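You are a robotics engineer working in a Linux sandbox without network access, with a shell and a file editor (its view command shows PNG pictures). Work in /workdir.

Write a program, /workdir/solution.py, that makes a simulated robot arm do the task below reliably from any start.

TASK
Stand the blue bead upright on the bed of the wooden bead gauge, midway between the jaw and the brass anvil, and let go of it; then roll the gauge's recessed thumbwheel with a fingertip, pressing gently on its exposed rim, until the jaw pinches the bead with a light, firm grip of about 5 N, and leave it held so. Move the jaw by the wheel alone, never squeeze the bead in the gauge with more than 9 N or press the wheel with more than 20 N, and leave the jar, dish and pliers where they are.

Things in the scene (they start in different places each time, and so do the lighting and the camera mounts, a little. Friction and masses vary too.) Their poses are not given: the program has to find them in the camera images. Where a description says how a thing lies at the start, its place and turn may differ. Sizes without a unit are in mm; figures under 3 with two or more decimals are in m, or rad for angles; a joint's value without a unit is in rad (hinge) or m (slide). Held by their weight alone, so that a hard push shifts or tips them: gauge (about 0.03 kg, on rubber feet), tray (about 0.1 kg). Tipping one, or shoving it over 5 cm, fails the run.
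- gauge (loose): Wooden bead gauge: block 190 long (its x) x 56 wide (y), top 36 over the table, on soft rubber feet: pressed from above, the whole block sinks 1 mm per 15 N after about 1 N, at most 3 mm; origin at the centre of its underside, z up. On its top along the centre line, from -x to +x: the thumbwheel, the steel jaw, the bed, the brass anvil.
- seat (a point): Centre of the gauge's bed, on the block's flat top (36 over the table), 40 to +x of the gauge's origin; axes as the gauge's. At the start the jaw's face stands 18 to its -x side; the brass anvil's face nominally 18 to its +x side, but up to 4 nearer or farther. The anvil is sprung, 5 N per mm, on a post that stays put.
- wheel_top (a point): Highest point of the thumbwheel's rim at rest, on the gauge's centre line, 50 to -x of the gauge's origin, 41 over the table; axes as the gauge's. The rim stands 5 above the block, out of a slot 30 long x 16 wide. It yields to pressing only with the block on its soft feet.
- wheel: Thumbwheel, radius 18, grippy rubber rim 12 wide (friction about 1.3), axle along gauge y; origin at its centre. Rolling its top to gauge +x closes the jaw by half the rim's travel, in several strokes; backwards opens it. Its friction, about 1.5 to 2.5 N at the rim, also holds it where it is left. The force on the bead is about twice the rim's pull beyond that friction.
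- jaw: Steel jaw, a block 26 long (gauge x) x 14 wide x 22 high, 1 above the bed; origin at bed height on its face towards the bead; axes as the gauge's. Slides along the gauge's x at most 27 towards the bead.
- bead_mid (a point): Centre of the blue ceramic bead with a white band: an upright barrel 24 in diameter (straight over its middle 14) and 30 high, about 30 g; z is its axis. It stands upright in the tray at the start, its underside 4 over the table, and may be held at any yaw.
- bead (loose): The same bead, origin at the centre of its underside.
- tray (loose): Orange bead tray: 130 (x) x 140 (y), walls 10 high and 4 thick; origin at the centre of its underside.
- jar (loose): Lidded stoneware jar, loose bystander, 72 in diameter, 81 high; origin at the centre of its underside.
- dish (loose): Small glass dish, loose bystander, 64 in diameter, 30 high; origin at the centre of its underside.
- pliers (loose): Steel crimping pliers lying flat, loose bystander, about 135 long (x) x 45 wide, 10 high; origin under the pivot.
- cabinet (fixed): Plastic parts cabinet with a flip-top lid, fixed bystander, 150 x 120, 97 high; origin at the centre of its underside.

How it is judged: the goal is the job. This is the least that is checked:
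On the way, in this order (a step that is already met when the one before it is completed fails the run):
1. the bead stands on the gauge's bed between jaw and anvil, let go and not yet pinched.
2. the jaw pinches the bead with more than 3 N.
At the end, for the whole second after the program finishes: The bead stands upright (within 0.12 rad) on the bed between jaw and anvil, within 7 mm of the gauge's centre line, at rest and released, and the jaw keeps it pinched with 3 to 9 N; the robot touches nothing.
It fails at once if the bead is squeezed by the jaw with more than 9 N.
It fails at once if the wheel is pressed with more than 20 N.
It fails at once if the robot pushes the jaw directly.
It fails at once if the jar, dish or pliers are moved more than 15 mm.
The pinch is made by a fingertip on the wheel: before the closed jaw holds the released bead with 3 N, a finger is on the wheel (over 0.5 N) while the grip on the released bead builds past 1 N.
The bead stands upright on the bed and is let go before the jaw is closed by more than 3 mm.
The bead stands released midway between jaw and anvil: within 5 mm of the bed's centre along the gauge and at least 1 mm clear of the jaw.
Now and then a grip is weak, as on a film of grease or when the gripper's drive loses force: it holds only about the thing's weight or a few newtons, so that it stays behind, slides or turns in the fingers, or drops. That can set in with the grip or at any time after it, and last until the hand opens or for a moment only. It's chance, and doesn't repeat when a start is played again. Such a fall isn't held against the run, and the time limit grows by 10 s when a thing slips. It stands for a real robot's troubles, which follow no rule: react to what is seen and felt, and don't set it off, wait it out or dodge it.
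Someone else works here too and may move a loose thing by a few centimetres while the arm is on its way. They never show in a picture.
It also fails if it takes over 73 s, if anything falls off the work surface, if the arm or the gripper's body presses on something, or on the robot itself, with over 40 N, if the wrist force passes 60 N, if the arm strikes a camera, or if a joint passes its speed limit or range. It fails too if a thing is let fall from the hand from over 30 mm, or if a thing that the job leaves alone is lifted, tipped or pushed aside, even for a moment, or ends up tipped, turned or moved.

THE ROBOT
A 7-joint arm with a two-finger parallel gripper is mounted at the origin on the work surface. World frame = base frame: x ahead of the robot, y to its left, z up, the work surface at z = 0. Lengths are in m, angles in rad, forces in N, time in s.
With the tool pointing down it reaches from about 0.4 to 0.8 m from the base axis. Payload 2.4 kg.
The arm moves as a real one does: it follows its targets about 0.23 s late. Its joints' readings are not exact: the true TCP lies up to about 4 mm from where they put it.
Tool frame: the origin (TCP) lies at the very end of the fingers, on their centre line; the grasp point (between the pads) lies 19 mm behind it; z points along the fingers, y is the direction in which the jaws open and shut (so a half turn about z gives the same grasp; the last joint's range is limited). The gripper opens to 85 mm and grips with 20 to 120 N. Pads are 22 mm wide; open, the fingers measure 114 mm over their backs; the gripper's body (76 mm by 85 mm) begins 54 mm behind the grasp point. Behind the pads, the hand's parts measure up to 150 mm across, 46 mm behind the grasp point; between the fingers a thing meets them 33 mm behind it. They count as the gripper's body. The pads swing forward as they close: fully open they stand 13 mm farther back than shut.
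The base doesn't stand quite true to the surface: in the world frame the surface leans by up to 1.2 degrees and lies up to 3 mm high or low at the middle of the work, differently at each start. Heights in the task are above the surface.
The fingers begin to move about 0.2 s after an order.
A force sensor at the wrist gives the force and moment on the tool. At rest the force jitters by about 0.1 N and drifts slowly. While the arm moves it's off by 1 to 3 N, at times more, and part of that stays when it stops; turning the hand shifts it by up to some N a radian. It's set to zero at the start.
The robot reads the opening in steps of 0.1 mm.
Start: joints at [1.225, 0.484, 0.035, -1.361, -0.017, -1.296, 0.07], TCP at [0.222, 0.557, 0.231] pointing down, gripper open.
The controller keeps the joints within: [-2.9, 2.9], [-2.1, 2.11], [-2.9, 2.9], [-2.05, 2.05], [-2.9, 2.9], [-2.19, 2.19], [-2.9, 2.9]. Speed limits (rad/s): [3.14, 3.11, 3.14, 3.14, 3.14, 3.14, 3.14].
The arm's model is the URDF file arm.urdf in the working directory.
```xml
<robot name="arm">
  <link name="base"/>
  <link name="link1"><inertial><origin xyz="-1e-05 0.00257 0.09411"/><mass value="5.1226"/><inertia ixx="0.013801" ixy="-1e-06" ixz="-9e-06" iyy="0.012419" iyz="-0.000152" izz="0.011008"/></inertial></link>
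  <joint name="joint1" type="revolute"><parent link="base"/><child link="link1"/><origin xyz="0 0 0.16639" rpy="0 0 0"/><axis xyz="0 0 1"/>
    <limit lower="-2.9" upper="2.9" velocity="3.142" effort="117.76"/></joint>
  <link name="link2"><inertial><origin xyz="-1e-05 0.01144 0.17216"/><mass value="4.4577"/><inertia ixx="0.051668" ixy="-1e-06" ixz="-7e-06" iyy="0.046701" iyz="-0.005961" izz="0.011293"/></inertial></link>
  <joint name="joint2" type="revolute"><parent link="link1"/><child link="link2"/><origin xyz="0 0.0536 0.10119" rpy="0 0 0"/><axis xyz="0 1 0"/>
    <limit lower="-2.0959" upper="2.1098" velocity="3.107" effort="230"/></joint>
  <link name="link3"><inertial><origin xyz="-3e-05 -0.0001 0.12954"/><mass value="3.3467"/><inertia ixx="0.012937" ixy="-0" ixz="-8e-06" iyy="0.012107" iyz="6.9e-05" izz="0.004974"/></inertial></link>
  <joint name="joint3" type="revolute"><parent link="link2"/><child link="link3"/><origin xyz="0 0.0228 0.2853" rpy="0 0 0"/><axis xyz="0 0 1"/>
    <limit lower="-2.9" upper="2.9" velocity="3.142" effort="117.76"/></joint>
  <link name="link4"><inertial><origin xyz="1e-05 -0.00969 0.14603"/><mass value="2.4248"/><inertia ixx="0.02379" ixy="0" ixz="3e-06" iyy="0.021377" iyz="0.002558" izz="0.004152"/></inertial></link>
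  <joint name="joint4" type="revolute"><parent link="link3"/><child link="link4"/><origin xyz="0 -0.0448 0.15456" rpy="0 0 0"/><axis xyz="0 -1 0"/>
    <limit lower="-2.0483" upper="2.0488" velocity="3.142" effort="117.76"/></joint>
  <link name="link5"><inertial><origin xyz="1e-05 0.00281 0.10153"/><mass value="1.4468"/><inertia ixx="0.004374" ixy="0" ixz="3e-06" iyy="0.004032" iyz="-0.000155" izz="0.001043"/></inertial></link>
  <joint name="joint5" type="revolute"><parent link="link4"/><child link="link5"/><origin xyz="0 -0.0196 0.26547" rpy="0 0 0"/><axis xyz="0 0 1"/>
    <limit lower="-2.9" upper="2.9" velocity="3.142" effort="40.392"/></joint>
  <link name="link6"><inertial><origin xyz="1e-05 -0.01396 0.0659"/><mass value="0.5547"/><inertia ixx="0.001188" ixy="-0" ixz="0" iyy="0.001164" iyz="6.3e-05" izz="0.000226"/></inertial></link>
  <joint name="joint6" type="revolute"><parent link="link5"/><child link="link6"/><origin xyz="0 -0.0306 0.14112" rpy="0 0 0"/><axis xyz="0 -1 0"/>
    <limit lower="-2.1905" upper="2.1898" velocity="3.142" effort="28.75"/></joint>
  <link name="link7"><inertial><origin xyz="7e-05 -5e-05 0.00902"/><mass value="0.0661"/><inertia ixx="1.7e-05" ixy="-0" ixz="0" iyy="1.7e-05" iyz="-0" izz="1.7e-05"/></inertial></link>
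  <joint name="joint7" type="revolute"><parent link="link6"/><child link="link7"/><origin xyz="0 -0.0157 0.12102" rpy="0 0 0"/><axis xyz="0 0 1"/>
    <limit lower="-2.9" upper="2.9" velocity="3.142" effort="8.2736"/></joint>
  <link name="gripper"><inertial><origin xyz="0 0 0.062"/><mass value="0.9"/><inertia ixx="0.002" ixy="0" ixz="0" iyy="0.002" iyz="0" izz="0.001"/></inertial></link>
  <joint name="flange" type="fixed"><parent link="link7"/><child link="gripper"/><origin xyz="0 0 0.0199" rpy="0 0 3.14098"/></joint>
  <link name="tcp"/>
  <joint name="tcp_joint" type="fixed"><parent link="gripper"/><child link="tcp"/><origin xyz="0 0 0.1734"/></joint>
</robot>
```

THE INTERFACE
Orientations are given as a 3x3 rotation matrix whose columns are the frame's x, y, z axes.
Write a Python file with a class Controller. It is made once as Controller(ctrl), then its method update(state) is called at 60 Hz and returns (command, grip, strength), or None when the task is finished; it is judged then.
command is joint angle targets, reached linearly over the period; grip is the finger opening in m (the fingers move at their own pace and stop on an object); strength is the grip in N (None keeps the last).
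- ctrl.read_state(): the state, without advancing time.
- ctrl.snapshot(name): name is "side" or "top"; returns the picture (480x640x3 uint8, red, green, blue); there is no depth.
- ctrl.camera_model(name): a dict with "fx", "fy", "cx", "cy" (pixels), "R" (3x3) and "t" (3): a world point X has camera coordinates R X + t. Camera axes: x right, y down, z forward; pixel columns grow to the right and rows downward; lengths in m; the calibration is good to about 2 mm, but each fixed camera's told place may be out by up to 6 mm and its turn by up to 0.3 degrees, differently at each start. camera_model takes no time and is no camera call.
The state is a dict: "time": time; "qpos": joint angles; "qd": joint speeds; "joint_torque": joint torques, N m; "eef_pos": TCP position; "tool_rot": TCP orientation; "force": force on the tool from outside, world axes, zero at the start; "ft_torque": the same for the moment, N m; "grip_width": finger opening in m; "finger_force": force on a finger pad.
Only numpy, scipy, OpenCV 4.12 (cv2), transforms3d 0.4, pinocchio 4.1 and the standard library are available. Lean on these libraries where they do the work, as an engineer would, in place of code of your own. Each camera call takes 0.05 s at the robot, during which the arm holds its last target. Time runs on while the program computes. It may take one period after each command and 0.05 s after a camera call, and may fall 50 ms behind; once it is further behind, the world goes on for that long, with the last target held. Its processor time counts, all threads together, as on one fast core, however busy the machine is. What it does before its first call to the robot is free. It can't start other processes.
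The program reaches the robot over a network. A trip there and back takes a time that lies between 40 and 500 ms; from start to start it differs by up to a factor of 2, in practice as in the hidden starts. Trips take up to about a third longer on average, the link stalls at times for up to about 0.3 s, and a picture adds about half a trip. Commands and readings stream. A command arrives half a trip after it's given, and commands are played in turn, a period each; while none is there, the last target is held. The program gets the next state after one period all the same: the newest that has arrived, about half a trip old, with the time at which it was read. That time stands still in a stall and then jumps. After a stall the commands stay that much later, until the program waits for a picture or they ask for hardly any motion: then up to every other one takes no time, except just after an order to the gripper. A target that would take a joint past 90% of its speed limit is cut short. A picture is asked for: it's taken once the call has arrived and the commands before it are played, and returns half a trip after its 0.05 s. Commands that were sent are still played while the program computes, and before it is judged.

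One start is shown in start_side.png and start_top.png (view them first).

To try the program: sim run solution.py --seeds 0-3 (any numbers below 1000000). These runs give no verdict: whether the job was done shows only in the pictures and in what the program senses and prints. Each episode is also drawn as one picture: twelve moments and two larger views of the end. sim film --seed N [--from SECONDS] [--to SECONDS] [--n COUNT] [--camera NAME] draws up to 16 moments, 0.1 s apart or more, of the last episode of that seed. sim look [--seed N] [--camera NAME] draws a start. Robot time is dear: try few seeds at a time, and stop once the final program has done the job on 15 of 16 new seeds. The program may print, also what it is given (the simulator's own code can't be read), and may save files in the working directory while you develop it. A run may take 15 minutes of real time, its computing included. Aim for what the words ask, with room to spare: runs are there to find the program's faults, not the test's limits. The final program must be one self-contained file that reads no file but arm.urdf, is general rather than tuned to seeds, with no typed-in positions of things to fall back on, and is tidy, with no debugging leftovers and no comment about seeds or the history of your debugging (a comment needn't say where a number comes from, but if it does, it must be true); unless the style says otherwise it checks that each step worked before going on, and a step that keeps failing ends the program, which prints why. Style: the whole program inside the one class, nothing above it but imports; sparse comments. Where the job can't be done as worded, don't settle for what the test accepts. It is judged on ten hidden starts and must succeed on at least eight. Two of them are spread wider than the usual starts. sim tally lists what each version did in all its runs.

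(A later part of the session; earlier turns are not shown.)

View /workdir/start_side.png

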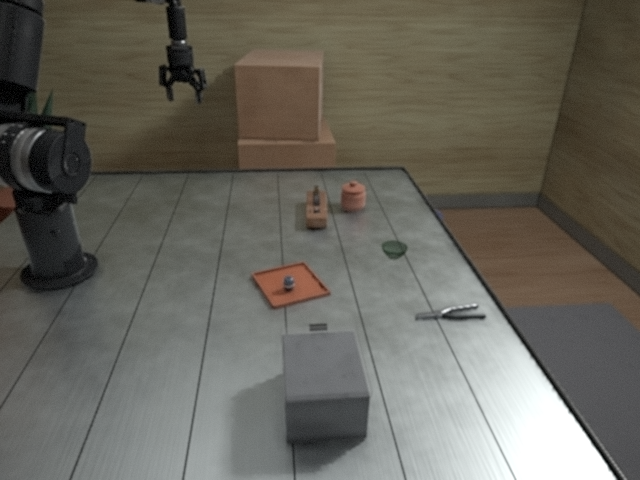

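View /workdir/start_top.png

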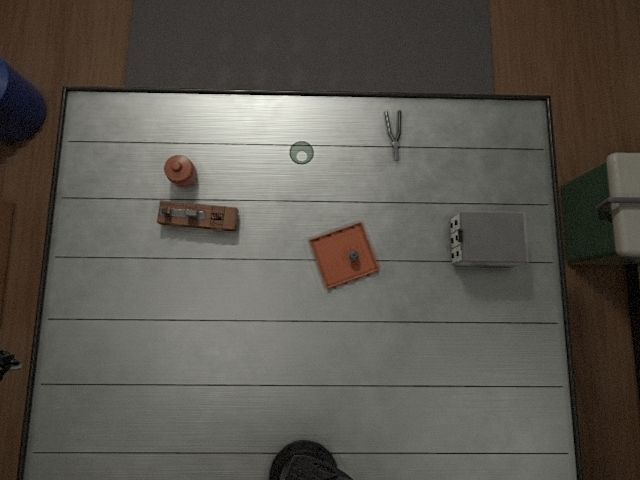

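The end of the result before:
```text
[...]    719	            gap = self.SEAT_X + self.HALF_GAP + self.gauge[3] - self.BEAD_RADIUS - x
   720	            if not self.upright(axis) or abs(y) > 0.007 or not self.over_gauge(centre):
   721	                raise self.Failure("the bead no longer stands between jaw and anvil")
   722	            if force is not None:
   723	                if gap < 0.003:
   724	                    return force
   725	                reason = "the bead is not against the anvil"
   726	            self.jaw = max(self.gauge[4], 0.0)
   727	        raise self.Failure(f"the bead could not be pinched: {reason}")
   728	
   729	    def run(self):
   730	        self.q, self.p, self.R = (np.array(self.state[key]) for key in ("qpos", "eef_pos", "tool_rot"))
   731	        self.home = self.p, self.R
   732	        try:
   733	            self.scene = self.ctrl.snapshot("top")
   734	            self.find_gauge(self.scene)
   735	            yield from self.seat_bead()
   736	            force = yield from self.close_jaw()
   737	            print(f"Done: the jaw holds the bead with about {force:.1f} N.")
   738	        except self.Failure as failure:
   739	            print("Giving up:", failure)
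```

```bash
cd /workdir && python3 -m py_compile solution.py && grep -n "note\|seed" solution.py; sed -n 1,280p solution.py
```

```bash
cd /workdir && sed -n 279,500p solution.py
```

```bash
cd /workdir && sed -n 500,760p solution.py; sim tally
```

```text
import itertools
from collections import deque

import cv2
import numpy as np
import pinocchio as pin
from scipy.optimize import approx_fprime, least_squares


class Controller:
    """Stands the bead in the gauge and pinches it by rolling the thumbwheel."""

    class Failure(Exception):
        """Ends the program."""

    class Setback(Failure):
        """A step went wrong but can be tried again."""

    DT = 1 / 60
    UP = np.array([0.0, 0.0, 1.0])
    LUMA = np.array([0.299, 0.587, 0.114])
    MOVING_JOINTS = [0, 1, 3, 4, 5, 6]
    TRAVEL_Z = 0.105
    BED_Z, RIM_Z, SEAT_X, WHEEL_X, HALF_GAP = 0.036, 0.041, 0.040, -0.050, 0.018
    TRAY_Z, BEAD_RADIUS, BEAD_HALF = 0.004, 0.012, 0.015
    OPEN, SIGHT_WIDTH, GRIP_FORCE = 0.046, 0.024, 50.0
    SENSOR_TO_TIP, RIM_STIFFNESS = 0.19, 7000.0
    PRESS, PINCH = 9.0, 5.0

    def __init__(self, ctrl):
        cv2.setNumThreads(1)
        self.ctrl = ctrl
        self.model = pin.buildModelFromUrdf("arm.urdf")
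        self.data = self.model.createData()
        self.tcp = self.model.getFrameId("tcp")
        self.cameras = {name: ctrl.camera_model(name) for name in ("top", "side")}
        self.shift = {name: np.zeros(2) for name in self.cameras}
        self.history = deque(maxlen=12)
        self.grip = self.SIGHT_WIDTH
        self.table_z = 0.0
        self.gauge = self.rolling_pull = None
        self.may_have_fallen = False
        self.task = self.run()

    def update(self, state):
        self.state = state
        self.history.append(state)
        try:
            next(self.task)
        except StopIteration:
            return None
        return self.q, self.grip, self.GRIP_FORCE

    # Sensing and motion

    def here(self):
        return np.array(self.state["eef_pos"])

    def mean(self, key, count):
        return np.mean([state[key] for state in list(self.history)[-count:]], axis=0)

    def link_stalled(self):
        return self.history[-4]["time"] == self.state["time"]

    def holding(self):
        return self.grip == 0 and 0.012 < self.state["grip_width"] < 0.033

    def check_grip(self):
        if not self.holding():
            raise self.Setback("the bead slipped from the fingers")

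    def solve(self, p, R, margin):
        """Joint angles for the pose that keep the margin from their limits, or None."""
        q = self.q.copy()
        for _ in range(30):
            pin.framesForwardKinematics(self.model, self.data, q)
            pose = self.data.oMf[self.tcp]
            error = np.r_[p - pose.translation, pin.log3(R @ pose.rotation.T)]
            if np.abs(error).max() < 1e-6:
                return q if np.all(np.abs(q) < self.model.upperPositionLimit - margin) else None
            J = pin.computeFrameJacobian(self.model, self.data, q, self.tcp, pin.LOCAL_WORLD_ALIGNED)
            step = np.linalg.lstsq(J[:, self.MOVING_JOINTS], error, rcond=None)[0]
            q[self.MOVING_JOINTS] += step / max(1.0, np.abs(step).max() / 0.3)
        return None

    def reachable(self, p, R, margin):
        q = self.solve(p, R, margin)
        return q is not None and abs(q[3]) > 0.25

    def command(self, p, R=None):
        R = self.R if R is None else R
        q = self.solve(p, R, margin=-0.02)
        if q is None:
            raise self.Failure(f"the arm cannot reach {np.round(p, 3)}")
        limit = self.model.upperPositionLimit - 0.02
        self.q, self.p, self.R = np.clip(q, -limit, limit), np.array(p), R

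    def move(self, p, R=None):
        """A smooth move that swings round the base rather than cutting close to it."""
        R0 = self.R
        turn = pin.log3((R0 if R is None else R) @ R0.T)
        length = np.linalg.norm(p - self.p)
        if length + np.linalg.norm(turn) < 1e-6:
            return
        speed = 0.27 if self.holding() else 0.45
        duration = max(0.2 + length / speed, 2.2 * np.sqrt(length), 0.2 + 1.1 * np.linalg.norm(turn))
        start, end = (np.array([np.hypot(x, y), np.arctan2(y, x), z]) for x, y, z in (self.p, p))
        for u in np.linspace(0, 1, int(duration / self.DT) + 1)[1:]:
            s = u**3 * (10 - 15 * u + 6 * u**2)
            radius, azimuth, z = start + s * (end - start)
            self.command(np.array([radius * np.cos(azimuth), radius * np.sin(azimuth), z]), pin.exp3(s * turn) @ R0)
            yield

    def rise(self):
        yield from self.move(np.r_[self.p[:2], max(self.p[2], self.TRAVEL_Z)])

    def approach(self, p, R, height):
        """Stops at the height above p. At the edge of the arm's reach, the hand leans a little."""
        above = np.r_[p[:2], self.TRAVEL_Z]
        tangent = self.heading(np.arctan2(p[1], p[0]) + np.pi / 2)
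        leans = (pin.exp3(angle * tangent) @ R for angle in (0, 0.03, -0.03, 0.06, -0.06, 0.1, -0.1))
        R = next((R for R in leans if self.reachable(p, R, 0.035) and self.reachable(above, R, 0.035)), None)
        if R is None:
            raise self.Failure(f"the hand cannot reach down to {np.round(p, 3)}")
        yield from self.rise()
        yield from self.move(above, R)
        yield from self.move(p + height * self.UP)

    def wait(self, seconds, until=lambda: False):
        end = self.state["time"] + seconds
        while self.state["time"] < end and not until():
            yield

    def settle(self, tolerance=0.0008):
        yield from self.wait(1.5, lambda: np.linalg.norm(self.here() - self.p) < tolerance)

    def tare(self):
        yield from self.settle()
        yield from self.wait(0.12)
        self.zero_force, self.zero_moment = self.mean("force", 7), self.mean("ft_torque", 7)

    def press(self):
        return self.mean("force", 3)[2] - self.zero_force[2]

    def feel_down(self, lowest, speed, empty=True):
        """Lowers the hand until it meets something. Returns the TCP's height there, or None."""
        while self.here()[2] > lowest:
            if self.press() > 3.5 or (empty and self.state["finger_force"] > 0.4):
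                self.command(np.r_[self.p[:2], self.here()[2]])
                return self.here()[2]
            lead = self.here()[2] - self.p[2]
            if lead < 0.4 * speed + 0.001 and not self.link_stalled():
                self.command(self.p - self.UP * speed * self.DT)
            yield
        return None

    @staticmethod
    def heading(yaw):
        return np.array([np.cos(yaw), np.sin(yaw), 0])

    def hand_rotation(self, heading, lean=0.0):
        """Tool x along the heading, the wrist leaning that way by the given angle."""
        return pin.exp3(lean * np.cross(self.UP, heading)) @ np.c_[heading, np.cross(heading, self.UP), -self.UP]

    # Cameras and shape models

    def eye(self):
        camera = self.cameras["top"]
        return -np.array(camera["R"]).T @ camera["t"]

    def project(self, points, name="top"):
        camera = self.cameras[name]
        c = points @ np.array(camera["R"]).T + camera["t"]
        return c[..., :2] / c[..., 2:] * [camera["fx"], camera["fy"]] + [camera["cx"], camera["cy"]] + self.shift[name]

    def unproject(self, pixel, z):
        camera, eye = self.cameras["top"], self.eye()
        xy = (pixel - self.shift["top"] - [camera["cx"], camera["cy"]]) / [camera["fx"], camera["fy"]]
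        ray = np.r_[xy, 1.0] @ camera["R"]
        return eye + ray * (z - eye[2]) / ray[2]

    def window(self, points, margin, name="top"):
        pixels = self.project(points, name)
        low = np.clip(np.floor(pixels.min(axis=0)) - margin, 0, [636, 476]).astype(int)
        high = np.clip(np.ceil(pixels.max(axis=0)) + margin, 4, [640, 480]).astype(int)
        return np.s_[low[1]:high[1], low[0]:high[0]]

    @staticmethod
    def box(x, y, z):
        """Corners in m of a box given in mm."""
        return np.array(list(itertools.product(x, y, z))) / 1000

    def gauge_shapes(self, gauge):
        """Block, top, slot and steel bed, then the sides and tops of jaw, post and anvil."""
        x, y, yaw, anvil, jaw = gauge
        a, j, box = 58 + 1000 * anvil, 22 + 1000 * jaw, self.box
        shapes = [
            box((-95, 95), (-28, 28), (3, 36)), box((-95, 95), (-28, 28), [36]),
            box((-65, -35), (-8, 8), [36]), box((-18, 93), (-10, 10), [36]),
            box((j - 26, j), (-7, 7), (37, 59)), box((j - 26, j), (-7, 7), [59]),
            box((a + 6, a + 19), (-9, 9), (36, 53)), box((a, a + 5), (-9, 9), (36, 58)),
            box((a + 6, a + 19), (-9, 9), [53]), box((a, a + 5), (-9, 9), [58]),
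        ]
        return [shape @ pin.exp3(yaw * self.UP).T + [x, y, self.table_z] for shape in shapes]

    def bead_shapes(self, centre, axis):
        """Far end, white band, near end and hole."""
        axis = axis * np.copysign(1, axis @ (self.eye() - centre))
        angles = np.linspace(0, 2 * np.pi, 14, endpoint=False)
        circle = np.c_[np.cos(angles), np.sin(angles)] @ np.linalg.svd(axis[None])[2][1:]
        slices = [[(-15, 8), (-12, 10.5), (-7, 12), (-2, 12)], [(-2, 12), (2, 12)],
                  [(2, 12), (7, 12), (12, 10.5), (15, 8)], [(15, 3)]]
        return [centre + np.vstack([h * axis + r * circle for h, r in rings]) / 1000 for rings in slices]

    def hand_shapes(self, state, held):
        """The fingers' backs, the bead if it is held, and the pads with their blunt corners."""
        p, R = np.array(state["eef_pos"]), np.array(state["tool_rot"])
        spans = [side * (500 * state["grip_width"] + np.array([0, 7.3, 12.6])) for side in (-1, 1)]
        backs = [self.box((-8, 8), y[1:], (-37.5, -9.3)) for y in spans]
        pads = [np.vstack([self.box((-11, 11), y[:2], (-37.5, -3.3)), self.box((-7.7, 7.7), y[:2], [0])]) for y in spans]
        bead = [] if held is None else self.bead_shapes(p + R @ held[0], R @ held[1])
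        return [shape @ R.T + p for shape in backs] + bead + [shape @ R.T + p for shape in pads]

    def coverage(self, shapes, window, shift=(0, 0)):
        """Each pixel's share of the background and of each convex shape, later shapes in front."""
        rows, columns = np.mgrid[window]
        pixels = np.stack([columns.ravel(), rows.ravel()])
        free, layers = np.ones(rows.size), []
        for shape in shapes[::-1]:
            hull = cv2.convexHull((self.project(shape) + shift).astype(np.float32))[:, 0].astype(float)
            edges = np.roll(hull, -1, axis=0) - hull
            normals = edges[:, ::-1] * [1, -1] / np.linalg.norm(edges, axis=1)[:, None]
            distance = (normals @ pixels - (normals * hull).sum(axis=1)[:, None]).max(axis=0)
            layers.append(np.clip(0.5 - distance, 0, 1) * free)
            free = free - layers[-1]
        return np.stack([free] + layers[::-1], axis=-1).reshape(*rows.shape, -1)

    def misfit(self, patch, coverage, luma_weight, mask=None):
        """What is left of the patch once every layer is given its best hue and brightness."""
        mask = np.ones(patch.shape[:2], bool) if mask is None else mask
        luma = (patch @ self.LUMA)[..., None]
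        # Hue is blurred more than brightness in these pictures, but shadows hardly change it.
        channels = [(coverage * luma, 1.95, patch[..., ::2] - luma, 1.0), (coverage, 0.7, luma, luma_weight)]
        parts = []
        for basis, blur, seen, weight in channels:
            A, y = cv2.GaussianBlur(basis, (0, 0), blur)[mask], seen[mask]
            colours = np.linalg.solve(A.T @ A + 1e-6 * np.eye(A.shape[1]), A.T @ y)
            parts.append(weight * (y - A @ colours).ravel())
        return np.concatenate(parts)

    @staticmethod
    def fit(residual, start, unit):
        def scaled(x):
            return residual(start + x * unit)

        result = least_squares(scaled, np.zeros(len(start)), jac=lambda x: approx_fprime(x, scaled, 0.1),
                               loss="soft_l1", f_scale=3.0, ftol=1e-3, max_nfev=12)
        return start + result.x * unit, np.sqrt(np.mean(result.fun**2))

    # Perception

    def tint(self, image, name="top"):
        """Red against blue over the work area: positive on wood and tray, negative on the bead."""
        corners = np.array([[0.15, -0.52, 0], [0.87, -0.52, 0], [0.87, 0.52, 0], [0.15, 0.52, 0]])
        area = cv2.fillConvexPoly(np.zeros(image.shape[:2], np.uint8), self.project(corners, name).astype(np.int32), 1)
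        image = image.astype(np.float32)
        luma = cv2.GaussianBlur(cv2.cvtColor(image, cv2.COLOR_RGB2GRAY), (0, 0), 2.2)
        red = image[..., 0] - image[..., 2]
        red -= luma * np.median((red / (luma + 1))[area > 0][::7])
        sharp = 2.5 * cv2.GaussianBlur(red, (0, 0), 1.2) - 1.5 * cv2.GaussianBlur(red, (0, 0), 2.5)
        return sharp / (luma + 40) * area

    def spot_gauge(self, image):
        """Rough x, y and yaw, up to a half turn, from a plan of the table searched for a wooden bar."""
        cell, size = 0.004, 281
        y, x = np.meshgrid(-0.56 + cell * np.arange(size), cell * np.arange(size))
        pixels = self.project(np.dstack([x, y, np.full_like(x, 0.025)])).astype(np.float32)
        plan = cv2.remap(np.clip(self.tint(image), 0, 0.25), pixels, None, cv2.INTER_LINEAR)
        if self.gauge is not None:
            # Elsewhere, a tray half hidden by the arm could pass for the gauge.
```

```text
        if self.gauge is not None:
            # Elsewhere, a tray half hidden by the arm could pass for the gauge.
            away = self.in_gauge_frame(np.dstack([x, y, x * 0]))
            plan *= (np.abs(away[..., 0]) < 0.16) & (np.abs(away[..., 1]) < 0.093)
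        matches = []
        for degrees in range(0, 180, 5):
            turn = cv2.getRotationMatrix2D((size // 2, size // 2), -degrees, 1)
            turned = cv2.warpAffine(plan, turn, (size, size))
            bar, surround = (cv2.boxFilter(turned, -1, box, normalize=False) for box in ((15, 47), (23, 55)))
            _, score, _, best = cv2.minMaxLoc(2 * bar - surround)
            column, row = cv2.invertAffineTransform(turn) @ [*best, 1]
            matches.append((score, cell * row, -0.56 + cell * column, np.radians(degrees)))
        return max(matches)[1:]

    def find_gauge(self, image, bead=None, jaw=0.0):
        """Sets the gauge's x, y and yaw and the offsets of anvil and jaw from their nominal places."""
        x, y, yaw = self.spot_gauge(image)
        anvil = 0.0 if self.gauge is None else self.gauge[3]
        starts = [np.array([x, y, yaw + turn, anvil, jaw]) for turn in (0, np.pi)]
        window = self.window(self.gauge_shapes(starts[0])[0], 5)
        on_top = [] if bead is None else self.bead_shapes(*bead)

        def residual(gauge):
            return self.misfit(image[window], self.coverage(self.gauge_shapes(gauge) + on_top, window), 0.25)

        start = min(starts, key=lambda gauge: np.abs(residual(gauge)).sum())
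        # The anvil is only measured while no bead stands beside it.
        gauge, error = self.fit(residual, start, np.array([1, 1, 10, bead is None, 1]) / 1000)
        if error > 7:
            raise self.Setback("the gauge cannot be made out")
        gauge[3] = np.clip(gauge[3], -0.004, 0.004)
        self.gauge = gauge

    def gauge_axis(self):
        return self.heading(self.gauge[2])

    def on_gauge(self, x, z):
        return np.r_[self.gauge[:2], self.table_z + z] + x * self.gauge_axis()

    def in_gauge_frame(self, p):
        return (p - self.on_gauge(0, 0)) @ pin.exp3(self.gauge[2] * self.UP)

    def over_gauge(self, p):
        return np.all(np.abs(self.in_gauge_frame(p)[:2]) < (0.095, 0.028))

    def midway(self):
        return self.SEAT_X + self.gauge[3] / 2

    def spot_bead(self, image):
        """The blue patch's centre, as of a bead standing on what is below it, its elongation and its direction."""
        tint = self.tint(image)
        blue, _, pixel, _ = cv2.minMaxLoc(tint)
        if blue > -0.125:
            raise self.Setback("the bead is not in sight")
        patch = cv2.getRectSubPix(tint, (23, 23), pixel)
        m = cv2.moments(np.clip(patch / blue - 0.25, 0, 0.5))
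        middle = np.array([m["m10"], m["m01"]]) / m["m00"] + pixel - 11
        spread, directions = np.linalg.eigh([[m["mu20"], m["mu11"]], [m["mu11"], m["mu02"]]])
        on_bed = self.over_gauge(self.unproject(middle, self.table_z + self.BED_Z + self.BEAD_HALF))
        z = self.table_z + self.BEAD_HALF + (self.BED_Z if on_bed else self.TRAY_Z * (np.median(patch) > 0.2))
        # The camera sees mostly the bead's upper part.
        seen, ahead = (self.unproject(point, z + 0.005) for point in (middle, middle + directions[:, 1]))
        return np.r_[seen[:2], z], np.sqrt(spread[1] / spread[0]), (ahead - seen) / np.linalg.norm(ahead - seen)

    def shows_hole(self, image, face):
        """Whether there is a dark spot at this point; only the bead's top has one."""
        around = cv2.getRectSubPix(cv2.cvtColor(image, cv2.COLOR_RGB2GRAY), (15, 15), tuple(self.project(face)))
        smooth = cv2.GaussianBlur(np.float32(around) + 1, (0, 0), 0.6)
        filled = cv2.morphologyEx(smooth, cv2.MORPH_CLOSE, cv2.getStructuringElement(cv2.MORPH_ELLIPSE, (5, 5)))
        return (smooth / filled)[6:9, 6:9].min() < 0.86

    def find_bead(self, image):
        """Returns the bead's centre and axis."""
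        centre, elongation, direction = self.spot_bead(image)
        hole = self.shows_hole(image, centre + self.BEAD_HALF * self.UP)
        # The steel bed draws the blue out along the gauge.
        if elongation > 1.3 + 0.2 * self.over_gauge(centre) + 0.25 * hole:
            return centre - (self.BEAD_HALF - self.BEAD_RADIUS) * self.UP, direction
        if self.over_gauge(centre):
            window, gauge = self.window(centre[None], 11), self.gauge_shapes(self.gauge)

            def residual(xy):
                shapes = gauge + self.bead_shapes(np.r_[xy, centre[2]], self.UP)
                return self.misfit(image[window], self.coverage(shapes, window), 0.1)

            centre = np.r_[self.fit(residual, centre[:2], 0.001)[0], centre[2]]
        return centre, -self.UP if self.may_have_fallen and not hole else self.UP

    @staticmethod
    def upright(axis):
        return axis[2] > 0.5

    def sight_hand(self, image, state, held):
        """Calibrates the top camera on the fingertips. Returns the held bead's offset along tool x, or None."""
        region = self.box([-11], (-36, 36), (-25, 5)) @ np.array(state["tool_rot"]).T + state["eef_pos"]
        previous, self.shift["top"], reach = self.shift["top"], np.zeros(2), 8
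        window = self.window(region, 1)
        mask = self.coverage([region], window)[..., 1] > 0.3
        layers = cv2.GaussianBlur(self.coverage(self.hand_shapes(state, held), window), (0, 0), 0.7)
        around = np.float32(image[self.window(region, 1 + reach)] @ self.LUMA)
        matches = []
        for pad, bead in itertools.product((0.4, 0.7, 1.0), (0.35, 0.7)):
            greys = [1, 0.1, 0.1] + ([] if held is None else [bead] * 4) + [pad, pad]
            scores = cv2.matchTemplate(around, np.float32(layers @ greys), cv2.TM_CCOEFF_NORMED, mask=np.float32(mask))
            matches.append(cv2.minMaxLoc(np.nan_to_num(scores, posinf=0))[1::2])
        quality, best = max(matches)
        if quality < 0.6 or np.abs(np.array(best) - reach).max() == reach:
            self.shift["top"] = previous
            return None
        self.shift["top"] += np.array(best) - reach
        window = self.window(region, 1)

        def residual(x):
            shapes = self.hand_shapes(state, None if held is None else (held[0] + [x[2], 0, 0], held[1]))
            return self.misfit(image[window], self.coverage(shapes, window, x[:2]), 1.0, mask)

        x, _ = self.fit(residual, np.zeros(3), np.array([0.5, 0.5, 0.001]))
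        self.shift["top"] += x[:2]
        return x[2]

    def clutter(self, point, size):
        return cv2.getRectSubPix(self.scene, (size, size), tuple(self.project(point))).std(axis=(0, 1)).mean()

    def viewpoints(self, target):
        """Poses beside the target that show the fingertips to the top camera on a plain background, best first."""
        radial = np.r_[target[:2], 0] / np.linalg.norm(target[:2])
        poses = []
        for along, out in itertools.product((0.045, 0.06, 0.08, 0.1), (-0.04, -0.02, 0, 0.02, 0.045, 0.07, 0.1)):
            behind = target + along * np.cross(self.UP, radial) + out * radial
            p = self.unproject(self.project(behind), self.TRAVEL_Z)
            ray = (self.eye() - p) / np.linalg.norm(self.eye() - p)
            y = np.cross(np.cross(self.UP, p), ray)
            y /= np.linalg.norm(y)
            z = -(ray + np.cross(ray, y)) / np.sqrt(2)
            poses.append((self.clutter(behind, 23) + 40 * np.hypot(along, out), p, np.c_[np.cross(y, z), y, z]))
        poses.sort(key=lambda pose: pose[0])
        return ((p, R) for _, p, R in poses if self.reachable(p, R, 0.08))

    def look(self, target, held=None):
        """Returns a top picture, with the camera calibrated near the target, and the held bead's offset."""
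        yield from self.rise()
        if held is None:
            self.grip = self.SIGHT_WIDTH
        for p, R in itertools.islice(self.viewpoints(target), 0, 9, 4):
            for _ in itertools.chain(self.move(p, R), self.settle(0.0015)):
                yield
                if held is not None:
                    self.check_grip()
            image = self.ctrl.snapshot("top")
            self.state = self.ctrl.read_state()
            self.side_view = self.ctrl.snapshot("side")
            if held is not None:
                self.check_grip()
            offset = self.sight_hand(image, self.state, held)
            if offset is not None:
                return image, offset
        raise self.Setback("the fingertips cannot be made out")

    def look_at_gauge(self, held=None):
        return (yield from self.look(self.on_gauge(0.105, self.BED_Z), held))

    def moved_since_look(self, points):
        """Whether the side camera now sees wood or tray round the points where it saw none before."""
        window = self.window(points, 10, "side")
        before, after = (self.tint(image, "side")[window] for image in (self.side_view, self.ctrl.snapshot("side")))
        count = np.count_nonzero((before < 0.05) & (after > 0.2))
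        return count > 15

    def gauge_moved(self):
        return self.moved_since_look(self.gauge_shapes(self.gauge)[0])

    # Setting the bead in the gauge

    def close_on_bead(self, target, clearance, feel_floor=True):
        """Grasps at the target, or with the fingertips the clearance above the floor they feel."""
        z = yield from self.feel_down(target[2] + (-0.02 if feel_floor else 0.003), 0.008)
        if z is None and feel_floor:
            raise self.Setback("no floor was felt beside the bead")
        self.command(target if z is None else np.r_[target[:2], z + clearance])
        yield from self.wait(0.15)
        self.grip = 0.0
        yield from self.wait(1.3, lambda: self.state["finger_force"] > 15 and self.holding())
        yield from self.settle()
        if not 0.019 < self.state["grip_width"] < 0.033:
            self.grip = self.OPEN
            raise self.Setback("the grasp missed the bead")

    def pick(self, centre, axis, heading):
        """Grasps the bead from straight above. Returns its centre and axis in the tool frame."""
        depth, clearance = (0.010, 0.007) if abs(axis[2]) > 0.5 else (0.009, 0.005)
        target = centre - depth * self.UP
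        self.grip = self.OPEN
        yield from self.approach(target, self.hand_rotation(heading), 0.04)
        if self.moved_since_look(centre + self.box((-60, 60), (-60, 60), [0])):
            raise self.Setback("something was moved near the bead")
        yield from self.tare()
        if (yield from self.feel_down(target[2] + 0.014, 0.025)) is not None:
            raise self.Setback("the fingers met something above the bead")
        # The light gauge could tip under a finger at its edge, so its height is not felt for.
        yield from self.close_on_bead(target, clearance, feel_floor=not self.over_gauge(centre))
        if not self.may_have_fallen:
            self.table_z += self.p[2] - target[2]
        return np.array([0, 0, -depth]), axis @ self.R

    def set_down(self, expected_z):
        """Lowers the bead until it bears on something, and only then lets go. Returns the height's error."""
        z = yield from self.feel_down(expected_z - 0.018, 0.008, empty=False)
        if z is None:
            self.check_grip()
            raise self.Failure("nothing was felt under the bead")
        yield from self.wait(0.1)
        self.grip = self.OPEN
        yield from self.wait(2.0, lambda: self.state["grip_width"] > 0.036)
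        return z - expected_z

    def clear_spot(self, behind, ahead):
        """A place on the bare table, and the tangent there, with this much room along the tangent."""
        edges = cv2.morphologyEx(cv2.medianBlur(self.scene, 5), cv2.MORPH_GRADIENT, np.ones((3, 3))).max(axis=2)
        along, across = np.mgrid[-behind:ahead:0.003, -0.08:0.08:0.003]
        spots = []
        for radius, azimuth in itertools.product((0.46, 0.51, 0.56, 0.62), np.arange(-0.7, 0.71, 0.07)):
            spot, tangent = radius * self.heading(azimuth) + self.table_z * self.UP, self.heading(azimuth + np.pi / 2)
```

```text
            spot, tangent = radius * self.heading(azimuth) + self.table_z * self.UP, self.heading(azimuth + np.pi / 2)
            points = spot + along[..., None] * tangent + across[..., None] * self.heading(azimuth)
            seen = cv2.remap(edges, np.float32(self.project(points)), None, cv2.INTER_NEAREST)
            spots.append((np.mean(seen > 14) + 0.05 * np.linalg.norm(spot - self.on_gauge(0, 0)), spot, tangent))
        return min(spots, key=lambda spot: spot[0])[1:]

    def regrasp(self, held, floor, R_down, R_up, margin):
        """Sets the held bead on the floor point and takes it again with the hand turned. Returns the new hold."""
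        axis = R_down @ held[1]
        centre = floor + (self.BEAD_HALF if abs(axis[2]) > 0.5 else self.BEAD_RADIUS) * self.UP
        target = centre - R_down @ held[0]
        yield from self.move(np.r_[target[:2], self.p[2]], R_down)
        yield from self.move(target + margin * self.UP)
        yield from self.tare()
        self.check_grip()
        error = yield from self.set_down(target[2])
        floor[2] += error
        target = centre + error * self.UP + 0.007 * R_up[:, 2]
        yield from self.move(self.p + 0.007 * self.UP)
        yield from self.move(target + 0.005 * self.UP, R_up)
        yield from self.tare()
        yield from self.close_on_bead(target, 0.003, feel_floor=abs(axis[2]) < 0.5)
        return np.array([0, 0, -0.007]), axis @ R_up

    def pick_fallen(self, centre, axis):
        """Moves a lying or upturned bead into the clear and takes it at a slant, ready to be swung hole up."""
        lying = abs(axis[2]) < 0.5
        if lying and self.over_gauge(centre) and abs(axis @ self.gauge_axis()) < 0.8:
            raise self.Failure("the bead lies across the gauge, where the fingers would push the jaw")
        heading = axis if lying else self.gauge_axis()
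        heading = heading * np.copysign(1, heading @ self.heading(np.arctan2(centre[1], centre[0]) + 1.1))
        in_hand, axis = yield from self.pick(centre, axis, heading)
        if lying:
            image, offset = yield from self.look(centre, (in_hand, axis))
            in_hand[0] += offset
            near_end = self.here() + np.array(self.state["tool_rot"]) @ (in_hand - [self.BEAD_HALF, 0, 0])
            side = -1 if self.shows_hole(image, near_end) else 1
            axis = np.array([side, 0.0, 0.0])
            spot, tangent = self.clear_spot(*(0.05, 0.16)[::side])
        else:
            side = -1
            spot, tangent = self.clear_spot(0.16, 0.16)
            yield from self.rise()
        straight, slanted, opposite = (self.hand_rotation(tangent, lean * np.pi / 4) for lean in (0, side, -side))
        held = yield from self.regrasp((in_hand, axis), spot, straight, slanted, 0.013)
        if not lying:
            yield from self.move(self.p + 0.015 * self.UP)
            held = yield from self.regrasp(held, spot, opposite, slanted, 0.007)
        return held

    def carry(self, centre, axis):
        # A small offset in the hand comes from the arm's own error, which repeats at the gauge and cancels.
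        if self.upright(axis):
            held, harmless = (yield from self.pick(centre, axis, self.gauge_axis())), 0.003
        else:
            held, harmless = (yield from self.pick_fallen(centre, axis)), 0.01
        for _ in range(3):
            image, offset = yield from self.look_at_gauge(held)
            self.find_gauge(image)
            R = self.hand_rotation(self.gauge_axis(), np.arctan2(-held[1][0], -held[1][2]))
            in_hand = held[0] + [offset - np.clip(offset, -harmless, harmless), 0, 0]
            target = self.on_gauge(self.midway(), self.BED_Z + self.BEAD_HALF) - R @ in_hand
            yield from self.approach(target, R, 0.038)
            if not self.gauge_moved():
                break
        else:
            raise self.Setback("the gauge keeps moving")
        yield from self.tare()
        self.check_grip()
        if (yield from self.feel_down(target[2] + 0.014, 0.018, empty=False)) is not None:
            raise self.Setback("the bead caught on the jaw or anvil")
        self.table_z += yield from self.set_down(target[2])

    def empty_hand(self):
        if self.holding():
            spot, tangent = self.clear_spot(0.06, 0.06)
            yield from self.approach(spot + 0.005 * self.UP, self.hand_rotation(tangent), 0.022)
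            yield from self.tare()
            yield from self.set_down(spot[2] + 0.005)
        self.grip = self.OPEN
        yield from self.wait(0.6)

    def recentre(self, centre):
        yield from self.pick(centre, self.UP, self.gauge_axis())
        z = self.p[2]
        yield from self.move(self.p + 0.005 * self.UP)
        yield from self.move(np.r_[self.on_gauge(self.midway(), 0)[:2], self.p[2]])
        yield from self.tare()
        yield from self.set_down(z)

    def search(self):
        """Finds the bead from where the arm is or, failing that, with the arm out of the way."""
        yield from self.rise()
        yield from self.settle(0.005)
        try:
            return self.spot_bead(self.ctrl.snapshot("top"))[0]
        except self.Setback:
            yield from self.move(*self.home)
            yield from self.settle(0.02)
            return self.spot_bead(self.ctrl.snapshot("top"))[0]

    def inspect(self, jaw=0.0):
        """Measures the gauge and the bead on it, and returns the bead."""
        image, _ = yield from self.look_at_gauge()
        self.find_gauge(image, (self.spot_bead(image)[0], self.UP), jaw)
        return self.find_bead(image)

    def seat_bead(self):
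        centre, reason = self.spot_bead(self.scene)[0], None
        for _ in range(5):
            try:
                if centre is None:
                    centre = yield from self.search()
                if self.over_gauge(centre):
                    centre, axis = yield from self.inspect()
                else:
                    image, _ = yield from self.look(centre)
                    centre, axis = self.find_bead(image)
                x, y, _ = self.in_gauge_frame(centre)
                if not self.upright(axis) or abs(x - self.midway()) > 0.012 or abs(y) > 0.015:
                    yield from self.carry(centre, axis)
                elif abs(x - self.midway()) > 0.0025 or abs(x - self.SEAT_X) > 0.004 or abs(y) > 0.004:
                    yield from self.recentre(centre)
                else:
                    print(f"The bead stands {1000 * (x - self.midway()):+.1f} mm from midway, {1000 * y:+.1f} mm off the centre line.")
                    return
                centre, reason = self.on_gauge(self.midway(), self.BED_Z), "it does not stand midway"
            except self.Setback as setback:
                print("Trying again:", setback)
                centre, reason, self.may_have_fallen = None, setback, True
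                yield from self.empty_hand()
        raise self.Failure(f"the bead could not be seated: {reason}")

    # Rolling the wheel

    def stroke(self, first, last, speed):
        """Rolls the wheel with the fingertip going from first to last, measured from the wheel's top.

        Stops early once the bead is pinched. Returns the rim's travel and the force on the bead.
        """
        axis, top = self.gauge_axis(), self.wheel_top

        def position():
            return (self.here() - top) @ axis

        def pull():
            # The wrist's moment is far less noisy than its force.
            moment = (self.mean("ft_torque", 3) - self.zero_moment) @ np.cross(self.UP, axis)
            return (moment - self.press() * position()) / self.SENSOR_TO_TIP

        def pinch():
            return 0.0 if self.rolling_pull is None else 2 * (pull() - np.interp(position(), *self.rolling_pull))

        yield from self.move(np.r_[(top + first * axis)[:2], self.p[2]])
        yield from self.tare()
        z = yield from self.feel_down(top[2] - 0.014, 0.005)
        if z is None:
            raise self.Setback("the wheel was not felt")
        top[2] = z + self.press() / self.RIM_STIFFNESS
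        self.command(np.r_[self.p[:2], top[2] - 0.0018] + 0.0012 * axis)
        yield from self.wait(0.3)
        start, samples, peak, jammed = position(), [], 0.0, False
        # Both stopping points allow for the arm's lag.
        while position() < last - 0.2 * speed and peak < self.PINCH - 150 * speed and not jammed:
            if not self.link_stalled():
                yielding = np.clip(0.0003 * (self.press() - self.PRESS), -0.001, 0.003)
                self.command(self.p + (speed * axis + yielding * self.UP) * self.DT)
            yield
            peak = max(peak, pinch())
            jammed = pull() > 7.0 or self.press() > 16 or (self.p - self.here()) @ axis > 0.012
            if position() > start + 0.0007:
                samples.append((position(), pull()))
        self.command(self.p - (0.0015 + 0.35 * speed) * axis)
        end = self.state["time"] + (0.0 if jammed else 0.3)
        while self.state["time"] < end:
            yield
            peak = max(peak, pinch())
        travel = position() - start
        yield from self.move(np.r_[self.p[:2], top[2] + 0.003])
        yield from self.wait(1.5, lambda: self.here()[2] > top[2] + 0.0005)
        if jammed:
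            raise self.Setback("the wheel does not turn freely")
        if self.rolling_pull is None:
            self.rolling_pull = np.transpose(sorted(samples))
        return travel, peak

    def pinch_bead(self):
        """Closes the jaw in quick strokes until it is nearly there, then in slow ones."""
        self.wheel_top = self.on_gauge(self.WHEEL_X, self.RIM_Z)
        self.grip = 0.0
        yield from self.approach(self.wheel_top - 0.006 * self.gauge_axis(), self.hand_rotation(self.gauge_axis()), 0.01)
        if self.gauge_moved():
            raise self.Setback("the gauge was moved")
        closed = 2 * (self.HALF_GAP - self.BEAD_RADIUS) + self.gauge[3]
        for _ in range(7):
            quick = 2 * (closed - self.jaw) - 0.0018
            if quick > 0.003:
                length = quick / np.ceil(quick / 0.0135)
                first = min(-length / 2, -0.004) - 0.0005
                travel, force = yield from self.stroke(first, first + length, 0.007)
            else:
                travel, force = yield from self.stroke(-0.0045, 0.005, 0.003)
            self.jaw += travel / 2
            if force > self.PINCH - 0.8:
                return force
            if self.jaw > closed + 0.005:
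                break
        raise self.Setback("no pinch was felt")

    def close_jaw(self):
        self.jaw, reason = 0.0, None
        for _ in range(3):
            try:
                force = yield from self.pinch_bead()
            except self.Setback as setback:
                print("Trying again:", setback)
                force, reason = None, setback
            centre, axis = yield from self.inspect(self.jaw)
            x, y, _ = self.in_gauge_frame(centre)
            gap = self.SEAT_X + self.HALF_GAP + self.gauge[3] - self.BEAD_RADIUS - x
            if not self.upright(axis) or abs(y) > 0.007 or not self.over_gauge(centre):
                raise self.Failure("the bead no longer stands between jaw and anvil")
            if force is not None:
                if gap < 0.003:
                    return force
                reason = "the bead is not against the anvil"
            self.jaw = max(self.gauge[4], 0.0)
        raise self.Failure(f"the bead could not be pinched: {reason}")

    def run(self):
        self.q, self.p, self.R = (np.array(self.state[key]) for key in ("qpos", "eef_pos", "tool_rot"))
        self.home = self.p, self.R
        try:
            self.scene = self.ctrl.snapshot("top")
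            self.find_gauge(self.scene)
            yield from self.seat_bead()
            force = yield from self.close_jaw()
            print(f"Done: the jaw holds the bead with about {force:.1f} N.")
        except self.Failure as failure:
            print("Giving up:", failure)
versions 1-1: 8 runs
version 2, exp1.py: 1 runs, on seeds 0; peak wrist force 18 N, highest fall 0 mm, largest shift of a thing to be left alone 0 mm
version 3, dev.py: 1 runs, on seeds 0; peak wrist force 10 N, highest fall 0 mm, largest shift of a thing to be left alone 0 mm
version 4, dev.py: 1 runs, on seeds 0; peak wrist force 16 N, highest fall 0 mm, largest shift of a thing to be left alone 0 mm
version 5, dev.py: 1 runs, on seeds 4; peak wrist force 12 N, highest fall 0 mm, largest shift of a thing to be left alone 0 mm
version 6, dev.py: 4 runs, on seeds 1-3,5; peak wrist force 13 N, highest fall 0 mm, largest shift of a thing to be left alone 0 mm
version 7, devdrop.py: 3 runs, on seeds 6-8; peak wrist force 19 N, highest fall 65 mm, largest shift of a thing to be left alone 9 mm
version 8, devdrop.py: 4 runs, on seeds 6,9-11; peak wrist force 17 N, highest fall 76 mm, largest shift of a thing to be left alone 7 mm
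version 9, devdrop.py: 3 runs, on seeds 6,9,11; peak wrist force 27 N, highest fall 68 mm, largest shift of a thing to be left alone 47 mm
version 10, devdrop.py: 3 runs, on seeds 7,10,12; peak wrist force 23 N, highest fall 60 mm, largest shift of a thing to be left alone 18 mm
version 11, devflip.py: 1 runs, on seeds 9; peak wrist force 20 N, highest fall 0 mm, largest shift of a thing to be left alone 0 mm
version 12, dev_lay.py: 2 runs, on seeds 13,15; peak wrist force 30 N, highest fall 0 mm, largest shift of a thing to be left alone 0 mm
version 13, dev_aside.py: 1 runs, on seeds 14; peak wrist force 27 N, highest fall 0 mm, largest shift of a thing to be left alone 0 mm
The program as it stands hasn't run.
```

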